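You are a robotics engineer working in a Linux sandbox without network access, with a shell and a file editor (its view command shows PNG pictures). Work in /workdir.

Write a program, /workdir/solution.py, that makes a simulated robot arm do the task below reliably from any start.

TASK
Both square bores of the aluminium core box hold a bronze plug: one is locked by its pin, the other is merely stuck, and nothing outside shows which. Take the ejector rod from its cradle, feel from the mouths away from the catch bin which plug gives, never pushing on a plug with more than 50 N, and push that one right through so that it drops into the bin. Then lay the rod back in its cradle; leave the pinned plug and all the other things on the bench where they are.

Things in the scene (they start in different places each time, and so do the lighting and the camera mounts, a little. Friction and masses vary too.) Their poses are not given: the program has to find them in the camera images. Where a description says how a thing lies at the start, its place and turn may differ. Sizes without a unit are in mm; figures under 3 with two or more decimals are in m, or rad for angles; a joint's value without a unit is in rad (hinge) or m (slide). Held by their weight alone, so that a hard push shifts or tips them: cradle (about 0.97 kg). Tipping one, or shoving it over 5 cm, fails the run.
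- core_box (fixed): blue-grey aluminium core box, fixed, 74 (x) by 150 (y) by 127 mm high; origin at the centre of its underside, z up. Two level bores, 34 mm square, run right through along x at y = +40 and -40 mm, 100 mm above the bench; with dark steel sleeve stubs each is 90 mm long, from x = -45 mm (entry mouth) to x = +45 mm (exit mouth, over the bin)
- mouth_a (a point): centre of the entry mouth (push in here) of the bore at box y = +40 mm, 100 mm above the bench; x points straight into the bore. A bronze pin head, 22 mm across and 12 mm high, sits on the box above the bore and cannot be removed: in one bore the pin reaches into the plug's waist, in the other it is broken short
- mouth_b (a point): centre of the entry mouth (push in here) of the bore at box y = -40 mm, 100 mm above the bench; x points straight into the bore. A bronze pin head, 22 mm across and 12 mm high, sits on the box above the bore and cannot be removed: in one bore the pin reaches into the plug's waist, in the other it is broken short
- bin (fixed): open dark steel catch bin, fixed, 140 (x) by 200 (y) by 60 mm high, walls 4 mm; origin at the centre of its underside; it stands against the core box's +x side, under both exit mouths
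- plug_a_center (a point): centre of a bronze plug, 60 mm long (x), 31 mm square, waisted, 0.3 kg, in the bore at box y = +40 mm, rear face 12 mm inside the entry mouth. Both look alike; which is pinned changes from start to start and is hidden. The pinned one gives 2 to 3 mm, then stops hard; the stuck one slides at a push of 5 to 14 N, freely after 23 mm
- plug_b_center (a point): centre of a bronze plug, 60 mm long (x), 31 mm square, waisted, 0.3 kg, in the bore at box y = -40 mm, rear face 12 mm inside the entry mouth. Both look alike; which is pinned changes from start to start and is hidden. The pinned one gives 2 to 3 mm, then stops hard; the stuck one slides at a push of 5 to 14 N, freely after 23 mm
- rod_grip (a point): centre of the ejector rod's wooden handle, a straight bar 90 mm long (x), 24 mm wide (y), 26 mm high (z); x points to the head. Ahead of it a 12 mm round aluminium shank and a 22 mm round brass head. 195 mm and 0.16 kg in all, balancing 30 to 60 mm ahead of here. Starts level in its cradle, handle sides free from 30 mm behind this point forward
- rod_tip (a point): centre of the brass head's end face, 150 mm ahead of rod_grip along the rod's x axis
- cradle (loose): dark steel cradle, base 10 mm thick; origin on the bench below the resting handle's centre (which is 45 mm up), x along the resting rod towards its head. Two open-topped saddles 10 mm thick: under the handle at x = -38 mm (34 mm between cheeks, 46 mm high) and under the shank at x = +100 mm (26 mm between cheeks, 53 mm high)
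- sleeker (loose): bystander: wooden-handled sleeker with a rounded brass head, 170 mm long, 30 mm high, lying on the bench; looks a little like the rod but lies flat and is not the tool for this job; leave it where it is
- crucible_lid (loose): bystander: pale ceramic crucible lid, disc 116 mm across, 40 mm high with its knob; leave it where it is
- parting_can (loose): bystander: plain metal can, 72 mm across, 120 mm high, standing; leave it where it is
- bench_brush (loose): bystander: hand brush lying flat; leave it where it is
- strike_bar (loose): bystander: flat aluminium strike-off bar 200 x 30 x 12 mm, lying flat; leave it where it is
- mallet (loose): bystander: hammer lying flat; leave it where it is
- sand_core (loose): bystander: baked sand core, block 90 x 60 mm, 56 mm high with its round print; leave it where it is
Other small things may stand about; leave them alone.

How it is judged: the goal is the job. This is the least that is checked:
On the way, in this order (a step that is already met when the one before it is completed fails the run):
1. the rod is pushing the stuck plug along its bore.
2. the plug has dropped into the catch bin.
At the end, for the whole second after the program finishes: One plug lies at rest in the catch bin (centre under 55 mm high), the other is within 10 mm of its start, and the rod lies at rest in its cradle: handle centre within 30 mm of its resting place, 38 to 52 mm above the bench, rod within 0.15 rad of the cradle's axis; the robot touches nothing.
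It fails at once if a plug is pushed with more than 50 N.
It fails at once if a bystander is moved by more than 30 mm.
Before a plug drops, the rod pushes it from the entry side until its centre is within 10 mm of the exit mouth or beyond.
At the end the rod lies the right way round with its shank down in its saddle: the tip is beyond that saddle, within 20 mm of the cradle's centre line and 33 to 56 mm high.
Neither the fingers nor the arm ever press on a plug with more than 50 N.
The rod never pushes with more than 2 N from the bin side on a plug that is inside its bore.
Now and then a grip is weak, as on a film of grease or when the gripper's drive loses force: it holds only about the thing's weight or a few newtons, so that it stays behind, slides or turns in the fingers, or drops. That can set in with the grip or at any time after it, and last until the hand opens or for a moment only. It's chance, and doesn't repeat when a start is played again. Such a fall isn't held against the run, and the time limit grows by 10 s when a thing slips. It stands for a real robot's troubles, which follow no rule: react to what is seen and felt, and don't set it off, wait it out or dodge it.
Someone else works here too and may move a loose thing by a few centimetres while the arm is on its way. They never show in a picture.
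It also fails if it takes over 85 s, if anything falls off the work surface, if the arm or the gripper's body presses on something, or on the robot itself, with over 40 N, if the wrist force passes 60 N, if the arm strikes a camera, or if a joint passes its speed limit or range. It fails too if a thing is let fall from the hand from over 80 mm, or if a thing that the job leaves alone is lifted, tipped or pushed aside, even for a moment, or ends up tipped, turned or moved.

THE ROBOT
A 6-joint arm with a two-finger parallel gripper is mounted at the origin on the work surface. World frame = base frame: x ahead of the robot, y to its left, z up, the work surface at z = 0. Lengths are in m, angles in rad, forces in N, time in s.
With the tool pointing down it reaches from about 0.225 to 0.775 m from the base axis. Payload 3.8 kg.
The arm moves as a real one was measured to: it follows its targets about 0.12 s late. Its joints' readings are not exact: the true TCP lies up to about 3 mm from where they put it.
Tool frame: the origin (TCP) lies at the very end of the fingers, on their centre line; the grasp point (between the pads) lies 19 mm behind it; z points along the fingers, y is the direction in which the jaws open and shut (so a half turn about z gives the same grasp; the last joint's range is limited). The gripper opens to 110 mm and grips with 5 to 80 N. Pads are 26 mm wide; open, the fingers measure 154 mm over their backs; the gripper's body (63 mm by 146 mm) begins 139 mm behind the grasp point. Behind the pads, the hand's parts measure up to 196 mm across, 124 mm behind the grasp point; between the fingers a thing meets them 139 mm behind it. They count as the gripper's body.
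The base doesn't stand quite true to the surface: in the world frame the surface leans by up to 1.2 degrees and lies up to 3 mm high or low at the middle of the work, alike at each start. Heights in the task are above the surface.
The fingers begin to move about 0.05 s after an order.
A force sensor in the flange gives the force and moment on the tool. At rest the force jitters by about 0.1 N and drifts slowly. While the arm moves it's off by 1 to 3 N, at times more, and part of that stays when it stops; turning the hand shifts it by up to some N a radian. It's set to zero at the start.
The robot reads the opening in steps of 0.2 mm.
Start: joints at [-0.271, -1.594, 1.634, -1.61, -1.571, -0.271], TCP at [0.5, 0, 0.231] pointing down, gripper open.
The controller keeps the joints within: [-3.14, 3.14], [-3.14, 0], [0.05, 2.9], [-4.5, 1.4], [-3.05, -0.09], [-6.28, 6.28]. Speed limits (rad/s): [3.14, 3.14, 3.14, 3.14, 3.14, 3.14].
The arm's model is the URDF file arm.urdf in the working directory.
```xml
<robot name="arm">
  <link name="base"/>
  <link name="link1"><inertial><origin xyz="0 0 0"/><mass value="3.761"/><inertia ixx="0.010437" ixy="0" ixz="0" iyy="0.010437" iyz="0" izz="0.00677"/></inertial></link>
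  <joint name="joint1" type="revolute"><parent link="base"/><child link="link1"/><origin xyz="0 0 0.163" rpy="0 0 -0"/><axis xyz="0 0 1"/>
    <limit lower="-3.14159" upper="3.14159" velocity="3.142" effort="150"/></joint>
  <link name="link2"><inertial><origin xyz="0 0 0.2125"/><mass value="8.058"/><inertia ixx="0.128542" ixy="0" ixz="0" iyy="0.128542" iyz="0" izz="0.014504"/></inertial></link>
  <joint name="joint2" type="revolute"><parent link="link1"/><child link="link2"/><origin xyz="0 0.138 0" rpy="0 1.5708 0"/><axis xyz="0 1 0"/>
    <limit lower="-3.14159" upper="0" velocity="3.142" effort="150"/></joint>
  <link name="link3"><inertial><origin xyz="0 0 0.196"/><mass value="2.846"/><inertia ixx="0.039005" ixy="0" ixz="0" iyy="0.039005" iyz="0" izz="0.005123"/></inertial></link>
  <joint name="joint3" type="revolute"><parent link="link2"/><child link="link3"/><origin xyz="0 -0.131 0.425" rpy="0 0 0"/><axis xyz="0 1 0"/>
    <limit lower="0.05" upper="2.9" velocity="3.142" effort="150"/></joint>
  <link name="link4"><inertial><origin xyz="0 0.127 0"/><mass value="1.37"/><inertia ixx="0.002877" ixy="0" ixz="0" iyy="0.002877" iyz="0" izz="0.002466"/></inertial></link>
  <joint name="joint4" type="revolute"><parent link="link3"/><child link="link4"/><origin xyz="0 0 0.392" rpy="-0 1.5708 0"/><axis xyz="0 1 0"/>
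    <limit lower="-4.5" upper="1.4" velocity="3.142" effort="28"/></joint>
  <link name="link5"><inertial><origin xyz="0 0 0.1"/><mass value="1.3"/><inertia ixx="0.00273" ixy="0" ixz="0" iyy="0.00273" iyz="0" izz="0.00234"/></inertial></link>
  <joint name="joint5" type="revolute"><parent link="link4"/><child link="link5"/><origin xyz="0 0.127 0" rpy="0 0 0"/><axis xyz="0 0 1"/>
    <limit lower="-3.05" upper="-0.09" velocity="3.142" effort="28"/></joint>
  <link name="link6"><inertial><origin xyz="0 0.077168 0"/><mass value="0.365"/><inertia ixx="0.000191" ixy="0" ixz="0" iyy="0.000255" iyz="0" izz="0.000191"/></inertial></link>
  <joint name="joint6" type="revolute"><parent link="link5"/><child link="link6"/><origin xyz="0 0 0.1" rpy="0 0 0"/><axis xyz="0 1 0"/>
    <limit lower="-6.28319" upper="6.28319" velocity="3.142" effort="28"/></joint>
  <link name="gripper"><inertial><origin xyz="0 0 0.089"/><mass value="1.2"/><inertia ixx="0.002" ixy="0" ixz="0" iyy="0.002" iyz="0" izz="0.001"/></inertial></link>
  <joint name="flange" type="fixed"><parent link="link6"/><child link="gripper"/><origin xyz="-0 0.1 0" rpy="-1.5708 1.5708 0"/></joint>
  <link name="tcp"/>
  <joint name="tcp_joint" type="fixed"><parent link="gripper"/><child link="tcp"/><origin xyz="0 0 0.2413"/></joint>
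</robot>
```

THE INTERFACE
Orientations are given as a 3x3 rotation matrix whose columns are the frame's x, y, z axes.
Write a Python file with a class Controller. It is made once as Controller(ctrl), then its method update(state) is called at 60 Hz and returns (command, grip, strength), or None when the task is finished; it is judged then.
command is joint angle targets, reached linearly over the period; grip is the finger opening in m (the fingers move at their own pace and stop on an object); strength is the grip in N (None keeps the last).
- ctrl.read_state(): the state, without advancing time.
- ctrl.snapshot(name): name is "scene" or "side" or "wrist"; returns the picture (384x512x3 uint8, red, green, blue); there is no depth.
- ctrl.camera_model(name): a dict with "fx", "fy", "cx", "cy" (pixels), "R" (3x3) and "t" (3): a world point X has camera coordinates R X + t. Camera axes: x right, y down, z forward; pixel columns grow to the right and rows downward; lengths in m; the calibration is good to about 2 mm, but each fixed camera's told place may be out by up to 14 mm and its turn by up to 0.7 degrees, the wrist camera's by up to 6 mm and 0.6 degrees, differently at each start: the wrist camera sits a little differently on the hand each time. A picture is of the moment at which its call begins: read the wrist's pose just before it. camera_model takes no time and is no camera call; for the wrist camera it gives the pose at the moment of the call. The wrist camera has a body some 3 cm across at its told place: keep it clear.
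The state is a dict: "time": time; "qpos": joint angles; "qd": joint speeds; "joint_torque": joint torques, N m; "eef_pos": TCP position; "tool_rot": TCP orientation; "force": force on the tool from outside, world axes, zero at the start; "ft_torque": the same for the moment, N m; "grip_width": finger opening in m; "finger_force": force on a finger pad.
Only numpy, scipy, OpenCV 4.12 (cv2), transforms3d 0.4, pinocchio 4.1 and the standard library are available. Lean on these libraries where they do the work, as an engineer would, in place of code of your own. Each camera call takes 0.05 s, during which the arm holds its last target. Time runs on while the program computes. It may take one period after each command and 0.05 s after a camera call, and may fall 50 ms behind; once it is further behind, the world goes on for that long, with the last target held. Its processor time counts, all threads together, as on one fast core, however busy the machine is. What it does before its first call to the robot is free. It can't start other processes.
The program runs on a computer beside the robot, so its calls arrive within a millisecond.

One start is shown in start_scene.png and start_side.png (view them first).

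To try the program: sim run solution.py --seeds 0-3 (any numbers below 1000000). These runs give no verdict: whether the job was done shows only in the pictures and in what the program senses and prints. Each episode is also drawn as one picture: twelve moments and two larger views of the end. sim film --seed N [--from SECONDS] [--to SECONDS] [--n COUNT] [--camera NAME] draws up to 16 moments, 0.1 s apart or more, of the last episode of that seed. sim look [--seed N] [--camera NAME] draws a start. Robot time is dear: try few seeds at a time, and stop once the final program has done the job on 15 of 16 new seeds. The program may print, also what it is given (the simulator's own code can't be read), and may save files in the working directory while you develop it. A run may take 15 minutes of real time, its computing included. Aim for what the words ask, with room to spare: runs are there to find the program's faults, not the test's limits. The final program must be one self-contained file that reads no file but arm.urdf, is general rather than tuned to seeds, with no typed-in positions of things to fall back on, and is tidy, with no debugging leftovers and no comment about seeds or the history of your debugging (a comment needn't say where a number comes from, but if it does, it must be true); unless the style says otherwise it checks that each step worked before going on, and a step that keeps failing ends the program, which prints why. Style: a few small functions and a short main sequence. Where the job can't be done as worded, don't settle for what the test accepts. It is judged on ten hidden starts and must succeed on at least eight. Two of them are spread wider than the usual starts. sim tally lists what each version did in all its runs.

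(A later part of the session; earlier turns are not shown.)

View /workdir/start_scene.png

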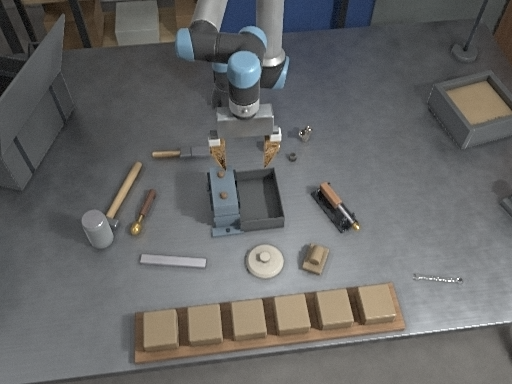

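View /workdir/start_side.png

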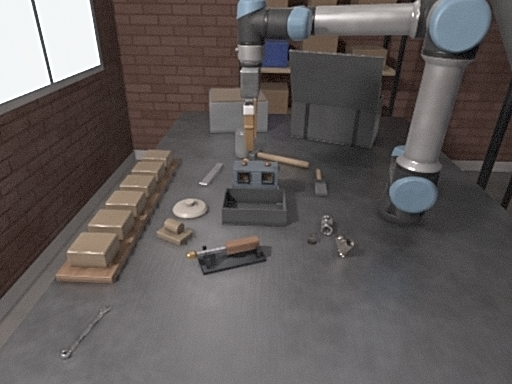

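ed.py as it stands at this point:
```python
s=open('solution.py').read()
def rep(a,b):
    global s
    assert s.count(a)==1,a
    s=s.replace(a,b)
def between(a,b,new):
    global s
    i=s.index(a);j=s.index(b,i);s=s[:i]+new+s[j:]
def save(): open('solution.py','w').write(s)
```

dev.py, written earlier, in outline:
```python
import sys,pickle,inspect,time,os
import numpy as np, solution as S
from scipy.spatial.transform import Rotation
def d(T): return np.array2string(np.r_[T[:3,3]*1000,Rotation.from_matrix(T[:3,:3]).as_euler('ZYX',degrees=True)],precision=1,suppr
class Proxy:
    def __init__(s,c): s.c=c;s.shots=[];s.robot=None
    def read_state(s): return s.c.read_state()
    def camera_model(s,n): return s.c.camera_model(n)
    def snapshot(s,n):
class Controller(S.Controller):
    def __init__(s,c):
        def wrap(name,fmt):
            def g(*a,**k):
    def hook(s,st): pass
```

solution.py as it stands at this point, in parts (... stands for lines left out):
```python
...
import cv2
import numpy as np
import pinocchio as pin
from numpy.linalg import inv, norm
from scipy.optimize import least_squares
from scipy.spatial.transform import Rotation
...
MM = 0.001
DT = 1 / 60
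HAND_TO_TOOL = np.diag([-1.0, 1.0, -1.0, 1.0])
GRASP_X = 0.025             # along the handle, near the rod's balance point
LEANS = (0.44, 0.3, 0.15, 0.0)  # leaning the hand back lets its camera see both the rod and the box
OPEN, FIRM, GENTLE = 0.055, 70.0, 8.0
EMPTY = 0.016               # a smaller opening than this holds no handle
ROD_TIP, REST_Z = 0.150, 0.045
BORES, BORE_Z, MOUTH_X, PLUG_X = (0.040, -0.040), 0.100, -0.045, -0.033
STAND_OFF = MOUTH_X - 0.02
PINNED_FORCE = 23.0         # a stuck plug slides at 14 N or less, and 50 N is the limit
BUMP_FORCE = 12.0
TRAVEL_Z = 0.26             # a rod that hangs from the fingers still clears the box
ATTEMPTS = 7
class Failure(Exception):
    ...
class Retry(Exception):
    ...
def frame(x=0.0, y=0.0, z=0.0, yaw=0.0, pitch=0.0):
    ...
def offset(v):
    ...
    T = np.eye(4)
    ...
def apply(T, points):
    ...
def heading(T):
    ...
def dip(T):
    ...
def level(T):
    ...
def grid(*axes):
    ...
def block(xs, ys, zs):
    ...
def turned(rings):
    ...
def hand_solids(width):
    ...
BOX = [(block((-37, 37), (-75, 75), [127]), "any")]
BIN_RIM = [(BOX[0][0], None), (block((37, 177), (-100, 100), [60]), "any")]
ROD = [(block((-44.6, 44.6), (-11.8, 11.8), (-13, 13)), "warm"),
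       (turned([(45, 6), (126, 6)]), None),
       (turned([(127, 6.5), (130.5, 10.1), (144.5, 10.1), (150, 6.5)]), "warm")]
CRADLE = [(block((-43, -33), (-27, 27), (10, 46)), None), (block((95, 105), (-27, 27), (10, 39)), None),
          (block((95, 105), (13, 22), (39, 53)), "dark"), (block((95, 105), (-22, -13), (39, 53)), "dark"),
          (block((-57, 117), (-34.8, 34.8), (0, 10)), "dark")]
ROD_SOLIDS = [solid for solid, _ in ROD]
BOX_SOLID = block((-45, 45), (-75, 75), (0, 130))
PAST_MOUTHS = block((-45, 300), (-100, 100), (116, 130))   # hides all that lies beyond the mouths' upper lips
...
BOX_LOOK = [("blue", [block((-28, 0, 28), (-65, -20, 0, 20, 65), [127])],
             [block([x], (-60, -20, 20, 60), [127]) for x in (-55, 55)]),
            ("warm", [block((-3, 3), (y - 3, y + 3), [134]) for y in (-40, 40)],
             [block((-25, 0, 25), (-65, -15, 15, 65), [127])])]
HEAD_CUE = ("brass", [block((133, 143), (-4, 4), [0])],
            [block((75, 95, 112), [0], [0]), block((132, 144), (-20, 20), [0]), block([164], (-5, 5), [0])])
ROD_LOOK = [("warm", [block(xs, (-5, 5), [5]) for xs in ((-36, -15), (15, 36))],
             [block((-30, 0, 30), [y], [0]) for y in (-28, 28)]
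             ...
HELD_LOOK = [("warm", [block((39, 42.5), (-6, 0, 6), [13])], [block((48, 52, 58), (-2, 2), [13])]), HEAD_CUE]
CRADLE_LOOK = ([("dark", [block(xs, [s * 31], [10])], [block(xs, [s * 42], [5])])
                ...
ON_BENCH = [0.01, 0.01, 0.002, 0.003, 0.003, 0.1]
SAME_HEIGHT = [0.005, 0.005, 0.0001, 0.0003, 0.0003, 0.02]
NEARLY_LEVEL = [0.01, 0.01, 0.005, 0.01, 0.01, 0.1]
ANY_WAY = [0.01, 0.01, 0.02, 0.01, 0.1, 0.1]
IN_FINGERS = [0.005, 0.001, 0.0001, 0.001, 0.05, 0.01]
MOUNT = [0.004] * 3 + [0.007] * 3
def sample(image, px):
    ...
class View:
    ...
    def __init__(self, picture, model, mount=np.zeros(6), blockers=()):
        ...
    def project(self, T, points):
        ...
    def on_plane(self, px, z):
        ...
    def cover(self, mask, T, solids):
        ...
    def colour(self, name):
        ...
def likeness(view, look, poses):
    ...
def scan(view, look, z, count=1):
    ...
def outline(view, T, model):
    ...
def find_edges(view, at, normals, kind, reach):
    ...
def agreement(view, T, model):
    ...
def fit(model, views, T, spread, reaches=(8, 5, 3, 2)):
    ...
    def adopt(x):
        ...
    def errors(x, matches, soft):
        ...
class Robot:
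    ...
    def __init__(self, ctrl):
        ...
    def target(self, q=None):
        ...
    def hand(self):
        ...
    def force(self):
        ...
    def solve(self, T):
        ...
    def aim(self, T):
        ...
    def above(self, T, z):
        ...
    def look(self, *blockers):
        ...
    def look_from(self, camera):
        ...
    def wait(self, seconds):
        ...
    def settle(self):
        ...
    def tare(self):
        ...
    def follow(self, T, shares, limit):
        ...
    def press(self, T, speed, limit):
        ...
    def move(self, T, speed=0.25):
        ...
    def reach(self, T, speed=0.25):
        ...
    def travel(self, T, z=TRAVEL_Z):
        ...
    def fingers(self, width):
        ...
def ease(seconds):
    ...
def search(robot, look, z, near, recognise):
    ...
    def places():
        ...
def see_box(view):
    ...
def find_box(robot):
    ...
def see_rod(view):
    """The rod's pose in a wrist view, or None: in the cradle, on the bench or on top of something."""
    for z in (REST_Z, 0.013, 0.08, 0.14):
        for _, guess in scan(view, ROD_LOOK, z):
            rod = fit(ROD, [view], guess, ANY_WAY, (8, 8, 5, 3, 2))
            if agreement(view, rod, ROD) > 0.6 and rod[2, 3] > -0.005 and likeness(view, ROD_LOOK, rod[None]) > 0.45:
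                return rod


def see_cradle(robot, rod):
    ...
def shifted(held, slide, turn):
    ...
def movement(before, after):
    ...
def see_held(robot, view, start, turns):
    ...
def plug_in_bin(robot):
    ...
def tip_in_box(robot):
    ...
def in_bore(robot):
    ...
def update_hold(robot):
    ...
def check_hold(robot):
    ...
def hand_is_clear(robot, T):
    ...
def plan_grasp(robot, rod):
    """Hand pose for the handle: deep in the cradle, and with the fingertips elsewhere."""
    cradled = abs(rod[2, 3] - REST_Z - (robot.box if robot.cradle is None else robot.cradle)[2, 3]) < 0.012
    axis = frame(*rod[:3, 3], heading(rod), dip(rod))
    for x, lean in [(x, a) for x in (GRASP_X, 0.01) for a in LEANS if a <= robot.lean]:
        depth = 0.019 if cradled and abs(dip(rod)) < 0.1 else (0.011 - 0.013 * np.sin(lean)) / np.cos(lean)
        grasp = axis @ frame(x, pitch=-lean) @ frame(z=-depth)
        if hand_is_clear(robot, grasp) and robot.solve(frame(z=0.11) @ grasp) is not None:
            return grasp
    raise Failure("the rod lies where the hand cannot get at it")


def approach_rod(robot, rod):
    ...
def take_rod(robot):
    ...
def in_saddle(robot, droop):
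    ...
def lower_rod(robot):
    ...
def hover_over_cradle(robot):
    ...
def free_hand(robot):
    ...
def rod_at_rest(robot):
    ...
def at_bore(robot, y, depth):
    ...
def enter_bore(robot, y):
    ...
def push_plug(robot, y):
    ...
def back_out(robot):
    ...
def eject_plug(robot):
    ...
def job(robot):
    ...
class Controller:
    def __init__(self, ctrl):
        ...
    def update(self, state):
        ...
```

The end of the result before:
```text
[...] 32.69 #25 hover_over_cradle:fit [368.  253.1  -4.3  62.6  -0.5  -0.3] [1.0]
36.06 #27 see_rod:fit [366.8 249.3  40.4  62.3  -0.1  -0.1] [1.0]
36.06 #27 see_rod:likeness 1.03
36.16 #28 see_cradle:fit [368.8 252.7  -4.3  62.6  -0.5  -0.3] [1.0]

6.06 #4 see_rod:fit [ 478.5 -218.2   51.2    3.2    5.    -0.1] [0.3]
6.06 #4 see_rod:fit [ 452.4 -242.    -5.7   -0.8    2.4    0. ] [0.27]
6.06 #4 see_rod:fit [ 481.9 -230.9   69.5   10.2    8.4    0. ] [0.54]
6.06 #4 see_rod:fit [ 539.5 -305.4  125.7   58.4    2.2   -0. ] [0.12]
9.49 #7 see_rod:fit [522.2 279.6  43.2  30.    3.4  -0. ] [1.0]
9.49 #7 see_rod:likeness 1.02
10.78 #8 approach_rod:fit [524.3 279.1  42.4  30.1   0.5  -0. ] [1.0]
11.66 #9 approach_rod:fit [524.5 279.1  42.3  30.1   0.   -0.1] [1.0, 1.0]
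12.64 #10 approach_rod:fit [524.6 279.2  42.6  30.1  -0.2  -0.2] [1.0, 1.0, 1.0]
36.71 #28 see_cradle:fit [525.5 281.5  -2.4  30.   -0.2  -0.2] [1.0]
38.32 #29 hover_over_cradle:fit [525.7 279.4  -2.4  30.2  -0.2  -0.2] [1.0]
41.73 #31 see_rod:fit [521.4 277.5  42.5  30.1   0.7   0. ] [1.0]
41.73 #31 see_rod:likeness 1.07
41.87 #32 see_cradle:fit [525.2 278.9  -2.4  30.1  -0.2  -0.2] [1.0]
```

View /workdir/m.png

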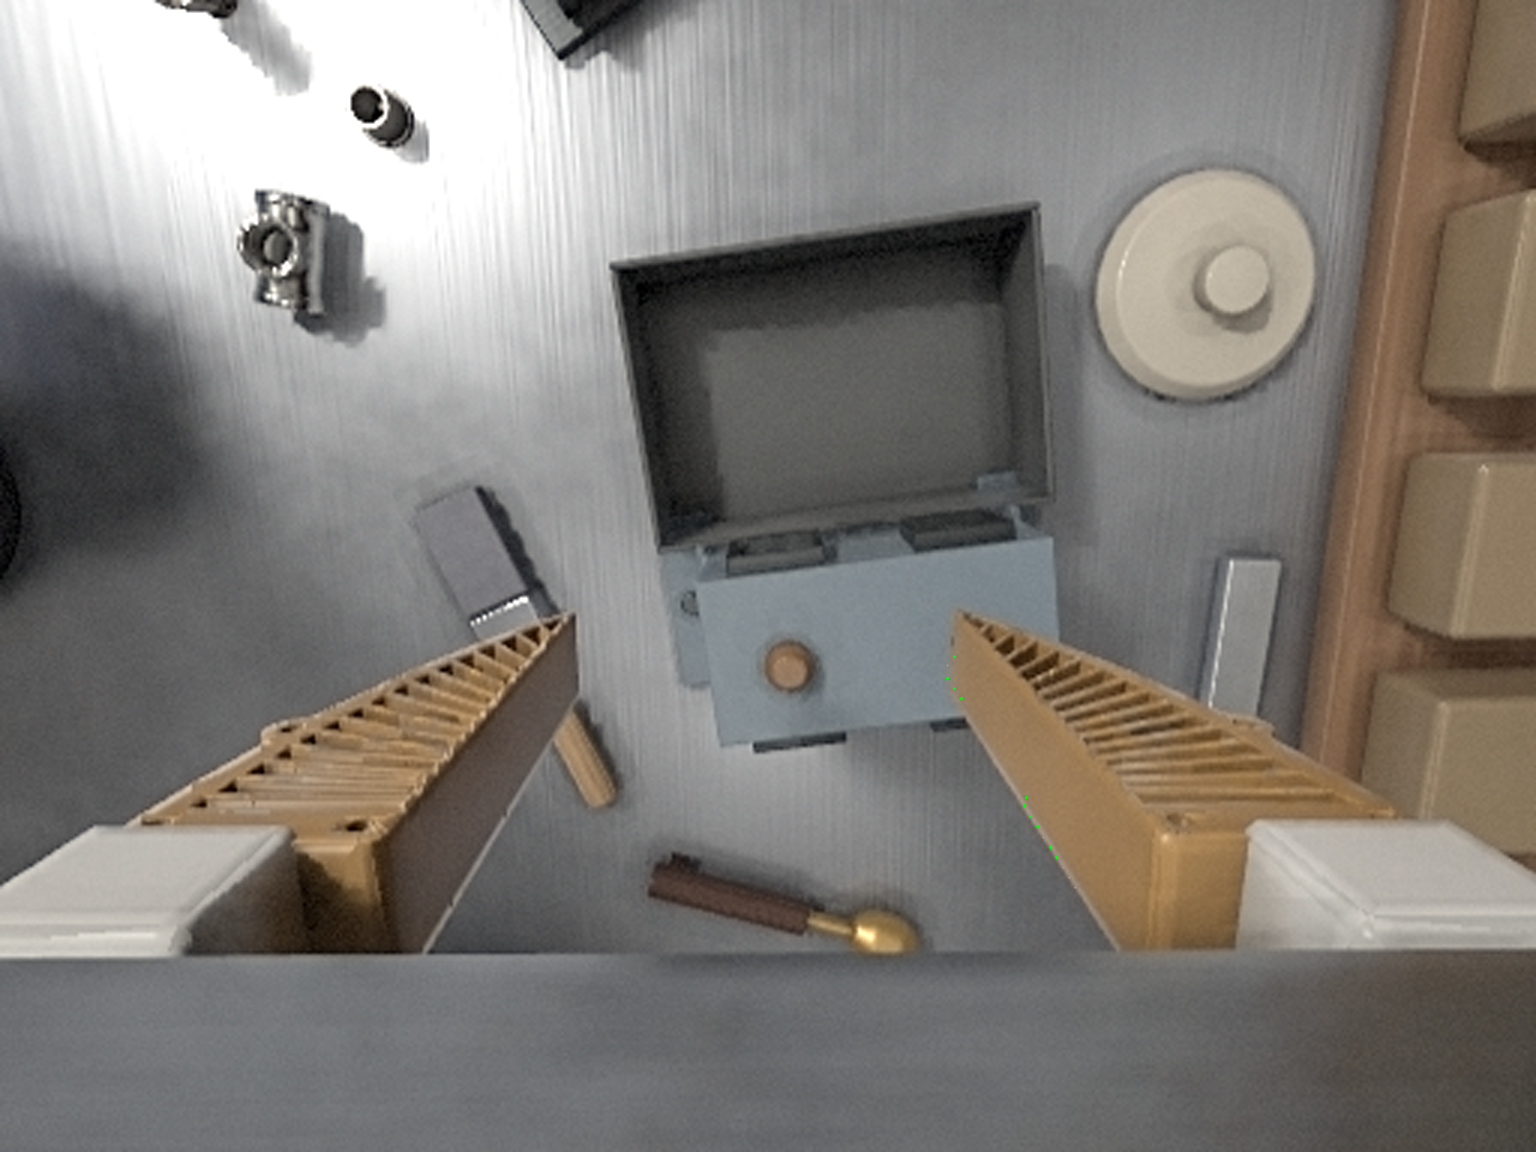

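```bash
cd /workdir; python - <<'E'
from ed import *
rep('''            if agreement(view, rod, ROD) > 0.6 and rod[2, 3] > -0.005 and likeness(view, ROD_LOOK, rod[None]) > 0.45:
''','''            in_sight = sample(view.seen, view.project(rod, block((-15, 10, 35, 90, 138), [0], [0]))[None]).all()
            likely = likeness(view, ROD_LOOK, rod[None]) > 0.55 and rod[2, 3] > -0.01
            if in_sight and likely and agreement(view, rod, ROD) > 0.6:
''')
rep("cradled = abs(rod[2, 3] - REST_Z - (robot.box if robot.cradle is None else robot.cradle)[2, 3]) < 0.012",
"cradled = robot.cradle is None or abs(rod[2, 3] - REST_Z - robot.cradle[2, 3]) < 0.008 and abs(dip(rod)) < 0.1")
rep("if cradled and abs(dip(rod)) < 0.1 else","if cradled else")
save()
E
sim run dev.py --seeds 100-107 | grep -v drawn
```

```text
seed 100: ran (42.98 s, 1.88 s of it while the program computed)
  peaks (forces smoothed over 0.04 s; joint_speed as a share of its limit): {'wrist_N': 22.95, 'joint_speed': 0.73}
  printed:
    done: a plug is in the bin and the rod is in its cradle
    r_23114 mount [-1.8  4.3 -1.4  1.1  2.1  2.7] box [610.7 -57.6   1.2  87.9  -0.5  -0.6] lean 0.44 weak []
seed 101: ran (37.16 s, 1.69 s of it while the program computed)
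  peaks (forces smoothed over 0.04 s; joint_speed as a share of its limit): {'wrist_N': 3.45, 'joint_speed': 0.72}
  printed:
    done: a plug is in the bin and the rod is in its cradle
    r_59699 mount [-0.5  4.7 -4.9  1.5 -0.6 -0. ] box [663.4 -25.   -0.2  94.1  -0.5  -0.8] lean 0.3 weak []
seed 102: ran (36.63 s, 1.82 s of it while the program computed)
  peaks (forces smoothed over 0.04 s; joint_speed as a share of its limit): {'wrist_N': 6.61, 'joint_speed': 0.73}
  printed:
    done: a plug is in the bin and the rod is in its cradle
    r_4948 mount [  0.7  -0.2   1.3   6.   -0.5 -15.3] box [528.5 -14.5  -1.   84.5  -0.3  -0.7] lean 0.44 weak []
seed 103: ran (39.23 s, 2.11 s of it while the program computed)
  peaks (forces smoothed over 0.04 s; joint_speed as a share of its limit): {'wrist_N': 8.13, 'joint_speed': 0.73}
  printed:
    done: a plug is in the bin and the rod is in its cradle
    r_24513 mount [  2.6   3.1   0.3  -1.4   1.3 -14. ] box [ 503.8 -135.4    0.8  100.4   -0.2   -0.5] lean 0.44 weak []
seed 104: ran (42.43 s, 2.07 s of it while the program computed)
  peaks (forces smoothed over 0.04 s; joint_speed as a share of its limit): {'wrist_N': 23.76, 'joint_speed': 0.72}
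  printed:
    done: a plug is in the bin and the rod is in its cradle
    r_64045 mount [-0.9  3.6 -3.5  0.4 -1.7 -2. ] box [518.2 -36.8   0.1  80.5  -0.6  -0.7] lean 0.44 weak []
seed 105: ran (42.64 s, 2.38 s of it while the program computed)
  peaks (forces smoothed over 0.04 s; joint_speed as a share of its limit): {'wrist_N': 23.61, 'joint_speed': 0.73}
  printed:
    done: a plug is in the bin and the rod is in its cradle
    r_60833 mount [  3.4   1.4  -2.4   4.7   3.6 -16. ] box [476.   46.2  -0.2  90.8  -0.4  -0.6] lean 0.44 weak []
seed 106: ran (42.26 s, 2.12 s of it while the program computed)
  peaks (forces smoothed over 0.04 s; joint_speed as a share of its limit): {'wrist_N': 22.9, 'joint_speed': 0.73}
  printed:
    done: a plug is in the bin and the rod is in its cradle
    r_9669 mount [-1.1  1.  -3.5  1.3 -0.4 -4.7] box [537.3 -60.9   0.8  90.6  -0.2  -0.5] lean 0.44 weak []
seed 107: ran (37.41 s, 1.79 s of it while the program computed)
  peaks (forces smoothed over 0.04 s; joint_speed as a share of its limit): {'wrist_N': 5.63, 'joint_speed': 0.73}
  printed:
    done: a plug is in the bin and the rod is in its cradle
    r_63836 mount [  1.    1.5  -0.8   6.7  -2.6 -15.8] box [ 529.8 -109.5   -0.2   97.2   -0.3   -0.6] lean 0.44 weak []
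8 run
```

```bash
cd /workdir; cat > inj.py <<'E'
import sys;sys.path.insert(0,'/workdir')
import dev,solution as S,numpy as np
from solution import *
ORIG={k:getattr(S,k) for k in('eject_plug','see_rod','enter_bore')}
def make(mode):
    done=set()
    def once(k):
        if k in done: return False
        done.add(k);return True
    def eject(r):
        if once('e'):
            if mode[0]=='drop':
                T=level(r.box)@frame(*mode[1])@inv(r.held)
                yield from r.travel(T);yield from r.reach(T);r.grip=.06;yield from r.wait(.5);r.grip=0;yield from r.wait(.4)
            if mode[0]=='cradle': r.cradle=r.cradle@frame(.035,-.03,0,.25)
            if mode[0]=='hang':   # turn the rod in the fingers by pressing its handle's tail on the box edge
                nominal=r.held;r.strength=5
                T=level(r.box)@frame(0.0,0,.16)@inv(r.held)
                yield from r.travel(T)
                for i in range(mode[1]):
                    r.grip=.0243;yield from r.wait(mode[2]);r.grip=0;yield from r.wait(.4)
                r.strength=mode[3]
        yield from ORIG['eject_plug'](r)
    def see(v):
        x=ORIG['see_rod'](v)
        if mode[0]=='cradle' and x is not None and once('s'): x=x@frame(.02,.03,0,.1)
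        return x
    def enter(r,y):
        yield from ORIG['enter_bore'](r,y)
        if once('t'):
            c=r.target();o=[]
            for v in ((0,0,1),(0,0,-1),(0,1,0),(0,-1,0)):
                yield from r.tare();yield from r.press(frame(*(r.box[:3,:3]@v*.012))@c,.012,1.5);o.append(tip_in_box(r)*1000);yield from r.reach(c)
            print('centre error y,z',((o[2][1]+o[3][1])/2-y*1000).round(1),((o[0][2]+o[1][2])/2-100).round(1))
    S.eject_plug=eject;S.see_rod=see
    if mode[0]=='cradle':S.enter_bore=enter
    return dev.Controller
E
mk(){ printf "import sys;sys.path.insert(0,'/workdir')\nimport inj\nController=inj.make($2)\n" > i_$1.py; }
mk cradle "('cradle',)"; mk drop1 "('drop',(-.17,0.0,.07,1.3))"; mk drop2 "('drop',(.06,0,.10,0.3))";  mk hang "('hang',1,.1,70)"
sim run i_cradle.py --seeds 101,103,105 | grep -v drawn; sim run i_drop1.py --seeds 102| grep -v drawn; sim run i_drop2.py --seeds 107 | grep -v drawn; sim run i_hang.py --seeds 101 | grep -v drawn
```

```text
seed 101: ran (43.98 s, 1.47 s of it while the program computed)
  peaks (forces smoothed over 0.04 s; joint_speed as a share of its limit): {'wrist_N': 6.21, 'joint_speed': 0.72}
  printed:
    trying again: the rod is no longer where it was seen
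    centre error y,z -0.5 -0.7
    done: a plug is in the bin and the rod is in its cradle
    r_59699 mount [-0.6  4.6 -4.9  1.3 -0.4 -0.1] box [663.3 -25.1  -0.2  94.1  -0.5  -0.8] lean 0.3 weak []
seed 103: ran (57.73 s, 2.03 s of it while the program computed)
  peaks (forces smoothed over 0.04 s; joint_speed as a share of its limit): {'wrist_N': 11.01, 'joint_speed': 0.73}
  printed:
    trying again: the rod is no longer where it was seen
    centre error y,z -0.2 -1.2
    done: a plug is in the bin and the rod is in its cradle
    r_24513 mount [  2.6   3.1   0.4  -1.4   1.2 -13.7] box [ 503.8 -135.5    0.8  100.4   -0.1   -0.6] lean 0.44 weak []
seed 105: ran (48.83 s, 1.72 s of it while the program computed)
  peaks (forces smoothed over 0.04 s; joint_speed as a share of its limit): {'wrist_N': 23.27, 'joint_speed': 0.73}
  printed:
    trying again: the rod is no longer where it was seen
    centre error y,z 0.6 -0.1
    done: a plug is in the bin and the rod is in its cradle
    r_60833 mount [  3.5   1.4  -2.4   4.8   3.3 -16.1] box [475.9  46.2  -0.2  90.8  -0.4  -0.6] lean 0.44 weak []
3 run
seed 102: ran (50.45 s, 3.08 s of it while the program computed)
  peaks (forces smoothed over 0.04 s; joint_speed as a share of its limit): {'wrist_N': 3.93, 'joint_speed': 0.73}
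  printed:
    trying again: the rod left the fingers
    done: a plug is in the bin and the rod is in its cradle
    r_4948 mount [  0.6  -0.3   1.4   5.6  -0.  -15.9] box [528.9 -14.4  -1.   84.4  -0.4  -0.7] lean 0.44 weak [17.7, 17.9, 18.1, 18.2, 18.4, 18.6, 18.7, 18.9]
1 run
seed 107: ran (53.89 s, 1.86 s of it while the program computed)
  peaks (forces smoothed over 0.04 s; joint_speed as a share of its limit): {'wrist_N': 13.64, 'joint_speed': 0.73}
  printed:
    trying again: something was in the way
    done: a plug is in the bin and the rod is in its cradle
    r_63836 mount [  1.    1.7  -0.7   7.2  -2.5 -15.7] box [ 529.8 -109.3   -0.2   97.2   -0.3   -0.6] lean 0.44 weak [30.1]
1 run
seed 101: ran (22.28 s, 1.95 s of it while the program computed)
  peaks (forces smoothed over 0.04 s; joint_speed as a share of its limit): {'wrist_N': 3.45, 'joint_speed': 0.72}
  printed:
    trying again: the rod left the fingers
    stopped: the rod lies where the hand cannot get at it
    r_59699 mount [-0.6  4.4 -4.7  0.8 -0.4 -0.1] box [666.2 -26.1  -0.   94.   -0.4  -0.8] lean 0.3 weak [12.7, 12.9, 13.1, 13.2, 13.4, 13.6, 13.7, 13.9]
1 run
```

```bash
cd /workdir; grep -v likeness data/r_24513.txt | sed -n '/plug_in_bin/,$p' | cut -c1-110; echo; grep -v likeness data/r_63836.txt | sed -n 18,62p| cut -c1-110; echo; grep -v likeness data/r_59699.txt | tail -22| cut -c1-110; ls -t pics | head -4; python - <<'E'
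import cv2,glob,os,numpy as np
f=sorted(glob.glob('pics/film*'),key=os.path.getmtime)[-3:]
I=[cv2.imread(x) for x in f];cv2.imwrite('m.png',np.hstack([cv2.resize(i,None,fx=.85,fy=.85) for i in I[1:]]))
E
```

View /workdir/m.png

```text
35.08 -- eject>eject_plug>plug_in_bin>travel
37.28 #23 see_held:fit [ 508.5 -167.7  276.8   99.3   -0.2   -0.1] [0.92]
37.28 #23 update_hold:see_held [ 0.5  0.4 -1.5 -0.5 -0.2  0. ]
37.28 -- free_hand>hover_over_cradle>travel
39.47 #25 see_held:fit [286.1 288.7 277.4  37.4   0.2  -0.1] [0.97]
39.47 #25 update_hold:see_held [-0.1  0.6 -0.  -0.3  0.2 -0. ]
39.52 #26 see_cradle:fit [370.1 349.4  -1.2  22.7  -0.3  -0.1] [0.84]
39.47 -- free_hand>hover_over_cradle
41.07 #27 hover_over_cradle:fit [377.8 352.2  -1.1  23.9  -0.3  -0.1] [0.94]
41.12 #28 see_held:fit [365.9 348.1  83.6  22.3  -0.1  -0.1] [1.0]
41.12 #28 update_hold:see_held [-0.   0.4 -0.  -0.4  0.2 -0. ]
41.07 -- free_hand>lower_rod
43.25 -- free_hand
44.73 #29 see_rod:scan [(0.83, '[380. 350.  45.  25.   0.   0.]')]
44.73 #29 see_rod:fit [373.6 350.7  42.8  23.7  -2.1   0. ] [1.0]
44.87 #30 see_cradle:fit [402.3 362.9  -1.   24.   -0.3  -0.1] [1.0]
45.03 #31 see_rod:scan [(0.83, '[380. 350.  45.  25.   0.   0.]')]
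45.03 #31 see_rod:fit [373.6 350.7  43.4  23.6  -1.8   0. ] [1.0]
44.73 -- take_rod>approach_rod
45.68 #32 approach_rod:fit [373.6 350.9  42.9  23.5  -2.4   0. ] [1.0]
46.57 #33 approach_rod:fit [373.6 350.8  42.7  23.6  -2.5   0. ] [1.0, 1.0]
47.57 #34 approach_rod:fit [373.7 350.8  43.4  23.6  -2.5   0.1] [1.0, 1.0, 1.0]
47.57 -- take_rod
47.97 #35 take_rod:fit [373.6 351.6  43.4  23.   -2.4   0.1] [1.0]
48.72 #36 see_held:fit [373.5 351.8  67.7  23.   -2.4   0.1] [1.0]
48.72 #36 update_hold:see_held [ 0.1  0.1 -0.5 -0.  -0.   0. ]
48.72 -- free_hand>hover_over_cradle>travel
50.92 #37 see_held:fit [232.8 343.4 277.2  23.3   0.2   0. ] [0.97]
50.92 #37 update_hold:see_held [-0.1  0.2 -0.5 -0.1  0.1  0. ]
50.97 #38 see_cradle:fit [402.1 363.4  -1.   24.1  -0.3  -0.1] [1.0]
50.92 -- free_hand>hover_over_cradle
52.56 #39 hover_over_cradle:fit [402.3 362.9  -1.   24.   -0.3  -0.1] [1.0]
52.61 #40 see_held:fit [398.3 361.7  82.8  24.1  -0.5  -0.1] [1.0]
52.61 #40 update_hold:see_held [ 0.2  0.  -1.   0.1 -0.3 -0. ]
52.56 -- free_hand>lower_rod
54.56 -- free_hand
56.04 #41 see_rod:scan [(0.81, '[400. 360.  45.  25.   0.   0.]')]
56.04 #41 see_rod:fit [398.1 360.7  43.3  24.6   0.2  -0. ] [1.0]
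56.15 #42 see_cradle:fit [402.1 362.7  -1.   24.   -0.3  -0.1] [0.98]
56.04 -- 

5.58 #5 places:scan [(0.85, '[540. 245.  45.  35.   0.   0.]'), (0.31, '[ 410. -400.   45.   45.    0.    0.]'
5.58 #6 places:scan [(0.45, '[535. 270.  45.  35.   0.   0.]'), (0.2, '[ 330. -145.   45.  -90.    0.    0.]')
5.58 -- take_rod>search>travel
9.06 #7 see_rod:scan [(1.02, '[530. 265.  45.  35.   0.   0.]')]
9.06 #7 see_rod:fit [531.2 261.2  37.2  36.8   2.2  -0. ] [0.95]
9.06 -- take_rod>approach_rod
10.29 #8 approach_rod:fit [533.  260.9  42.1  36.7  -0.5  -0.1] [1.0]
11.14 #9 approach_rod:fit [533.  260.9  42.6  36.8  -0.3  -0.1] [1.0, 1.0]
12.12 #10 approach_rod:fit [532.9 260.9  42.9  36.8  -0.3  -0.2] [1.0, 1.0, 1.0]
12.12 -- take_rod
12.53 #11 take_rod:fit [533.3 260.4  42.9  36.6  -0.4  -0.2] [1.0]
13.28 #12 see_held:fit [533.3 260.7  66.1  36.6  -0.   -0.2] [0.94]
13.28 #12 update_hold:see_held [ 0.3  0.2 -1.5  0.   0.4 -0. ]
13.28 -- eject>travel
16.26 -- eject
17.21 -- free_hand>hover_over_cradle>travel
19.89 #13 see_held:fit [372.8 203.8 281.7  36.   11.3  -0.3] [0.94]
19.89 #13 update_hold:see_held [ 0.6  0.8  4.4 -0.6 11.4 -0.1]
19.94 #14 see_cradle:fit [535.  263.   -2.1  37.   -0.3  -0.2] [1.0]
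19.89 -- free_hand>hover_over_cradle
21.44 #15 hover_over_cradle:fit [534.2 261.4  -2.1  36.9  -0.3  -0.2] [1.0]
21.49 #16 see_held:fit [531.9 261.4 111.1  37.   10.4  -0.2] [0.63]
21.49 #16 update_hold:see_held [ 0.7 -0.5 -1.4  0.6 -0.6 -0. ]
21.44 -- free_hand>lower_rod
24.38 -- free_hand
25.86 #17 see_rod:scan [(1.01, '[530. 265.  45.  35.   0.   0.]')]
25.86 #17 see_rod:fit [531.  259.7  43.1  36.5   0.1  -0.1] [1.0]
25.86 -- take_rod>approach_rod
26.38 #18 approach_rod:fit [531.  259.5  42.5  36.6   0.3  -0.1] [1.0]
27.24 #19 approach_rod:fit [531.  259.6  42.4  36.6  -0.4  -0.1] [1.0, 1.0]
28.23 #20 approach_rod:fit [531.  259.5  42.6  36.6  -0.5  -0.1] [1.0, 1.0, 1.0]
28.23 -- take_rod
28.62 #21 take_rod:fit [531.3 259.1  42.6  36.5  -0.6  -0.1] [1.0]
29.36 #22 see_held:fit [531.5 259.4  64.9  36.6  -0.6  -0.2] [0.97]
29.36 #22 update_hold:see_held [ 0.4  0.1 -2.5  0.2 -0.  -0. ]
29.36 -- eject>eject_plug>travel
32.54 #23 see_held:fit [ 516.2 -329.6  278.6   96.6    3.7   -0.6] [0.97]
32.54 #23 update_hold:see_held [-1.   1.2  1.6 -0.5  4.  -0. ]
32.54 -- eject>eject_plug>enter_bore
33.74 #24 see_held:fit [ 517.1 -328.6   98.7   97.2    0.4   -0.6] [1.0]
33.74 #24 update_hold:see_held [-0.1  0.1  0.5  0.   0.8 -0. ]
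33.79 #25 enter_bore:fit [ 529.8 -109.3   -0.2   97.2   -0.3   -0.6] [1.0]
35.62 -- eject>eject_plug>push_plug
36.89 #26 see_held:fit [ 511.5 -292.1   98.3   97.3    0.2   -0.6] [0.97]
36.89 #26 check_hold:see_held [ 0.   0.1 -0.   0.   0.5 -0. ]

11.52 -- take_rod
11.92 #11 take_rod:fit [486.9 371.6  40.9  69.3  -0.8  -0.2] [0.72]
12.67 #12 see_held:fit [487.  371.4  66.2  69.4  -0.6  -0.2] [0.75]
12.67 #12 update_hold:see_held [-0.  -0.3  0.5  0.1  0.2  0. ]
12.67 -- eject>travel
15.60 -- eject
16.10 -- eject>eject_plug>travel
17.48 -- free_hand
18.12 #14 see_rod:scan [(0.43, '[710.  70.  45. 170.   0.   0.]')]
18.12 #14 see_rod:fit [707.4  80.   13.6 161.1   4.9  -0.4] [0.44]
18.12 #14 see_rod:scan [(0.59, '[705.  90.  13. 170.   0.   0.]')]
18.12 #14 see_rod:fit [708.6  95.3  -8.8 164.5  -0.1  -0. ] [0.45]
18.12 #14 see_rod:scan [(0.48, '[ 595. -295.   80. -175.    0.    0.]')]
18.12 #14 see_rod:fit [ 566.5 -300.5   35.5 -174.9   10.6    0.1] [0.62]
18.12 #14 see_rod:scan [(0.33, '[ 480. -290.  140. -145.    0.    0.]')]
18.12 #14 see_rod:fit [ 476.5 -289.2  144.9 -143.9    0.     0. ] [0.13]
18.12 #15 places:scan [(0.64, '[715.  70.  45. 165.   0.   0.]'), (0.6, '[ 475. -265.   45.  -20.    0.    0.]
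18.12 #16 places:scan [(0.24, '[720.  95.  45.  15.   0.   0.]'), (0.21, '[ 575. -255.   45.  105.    0.    0.
18.12 -- take_rod>search>travel
20.74 #17 see_rod:scan [(0.97, '[710.  80.  45. 165.   0.   0.]')]
20.74 #17 see_rod:fit [715.5  82.7   3.2 163.9   4.4   0. ] [0.82]
20.74 -- 
film_33_101.png
film_32_107.png
film_31_102.png
film_30_105.png
```

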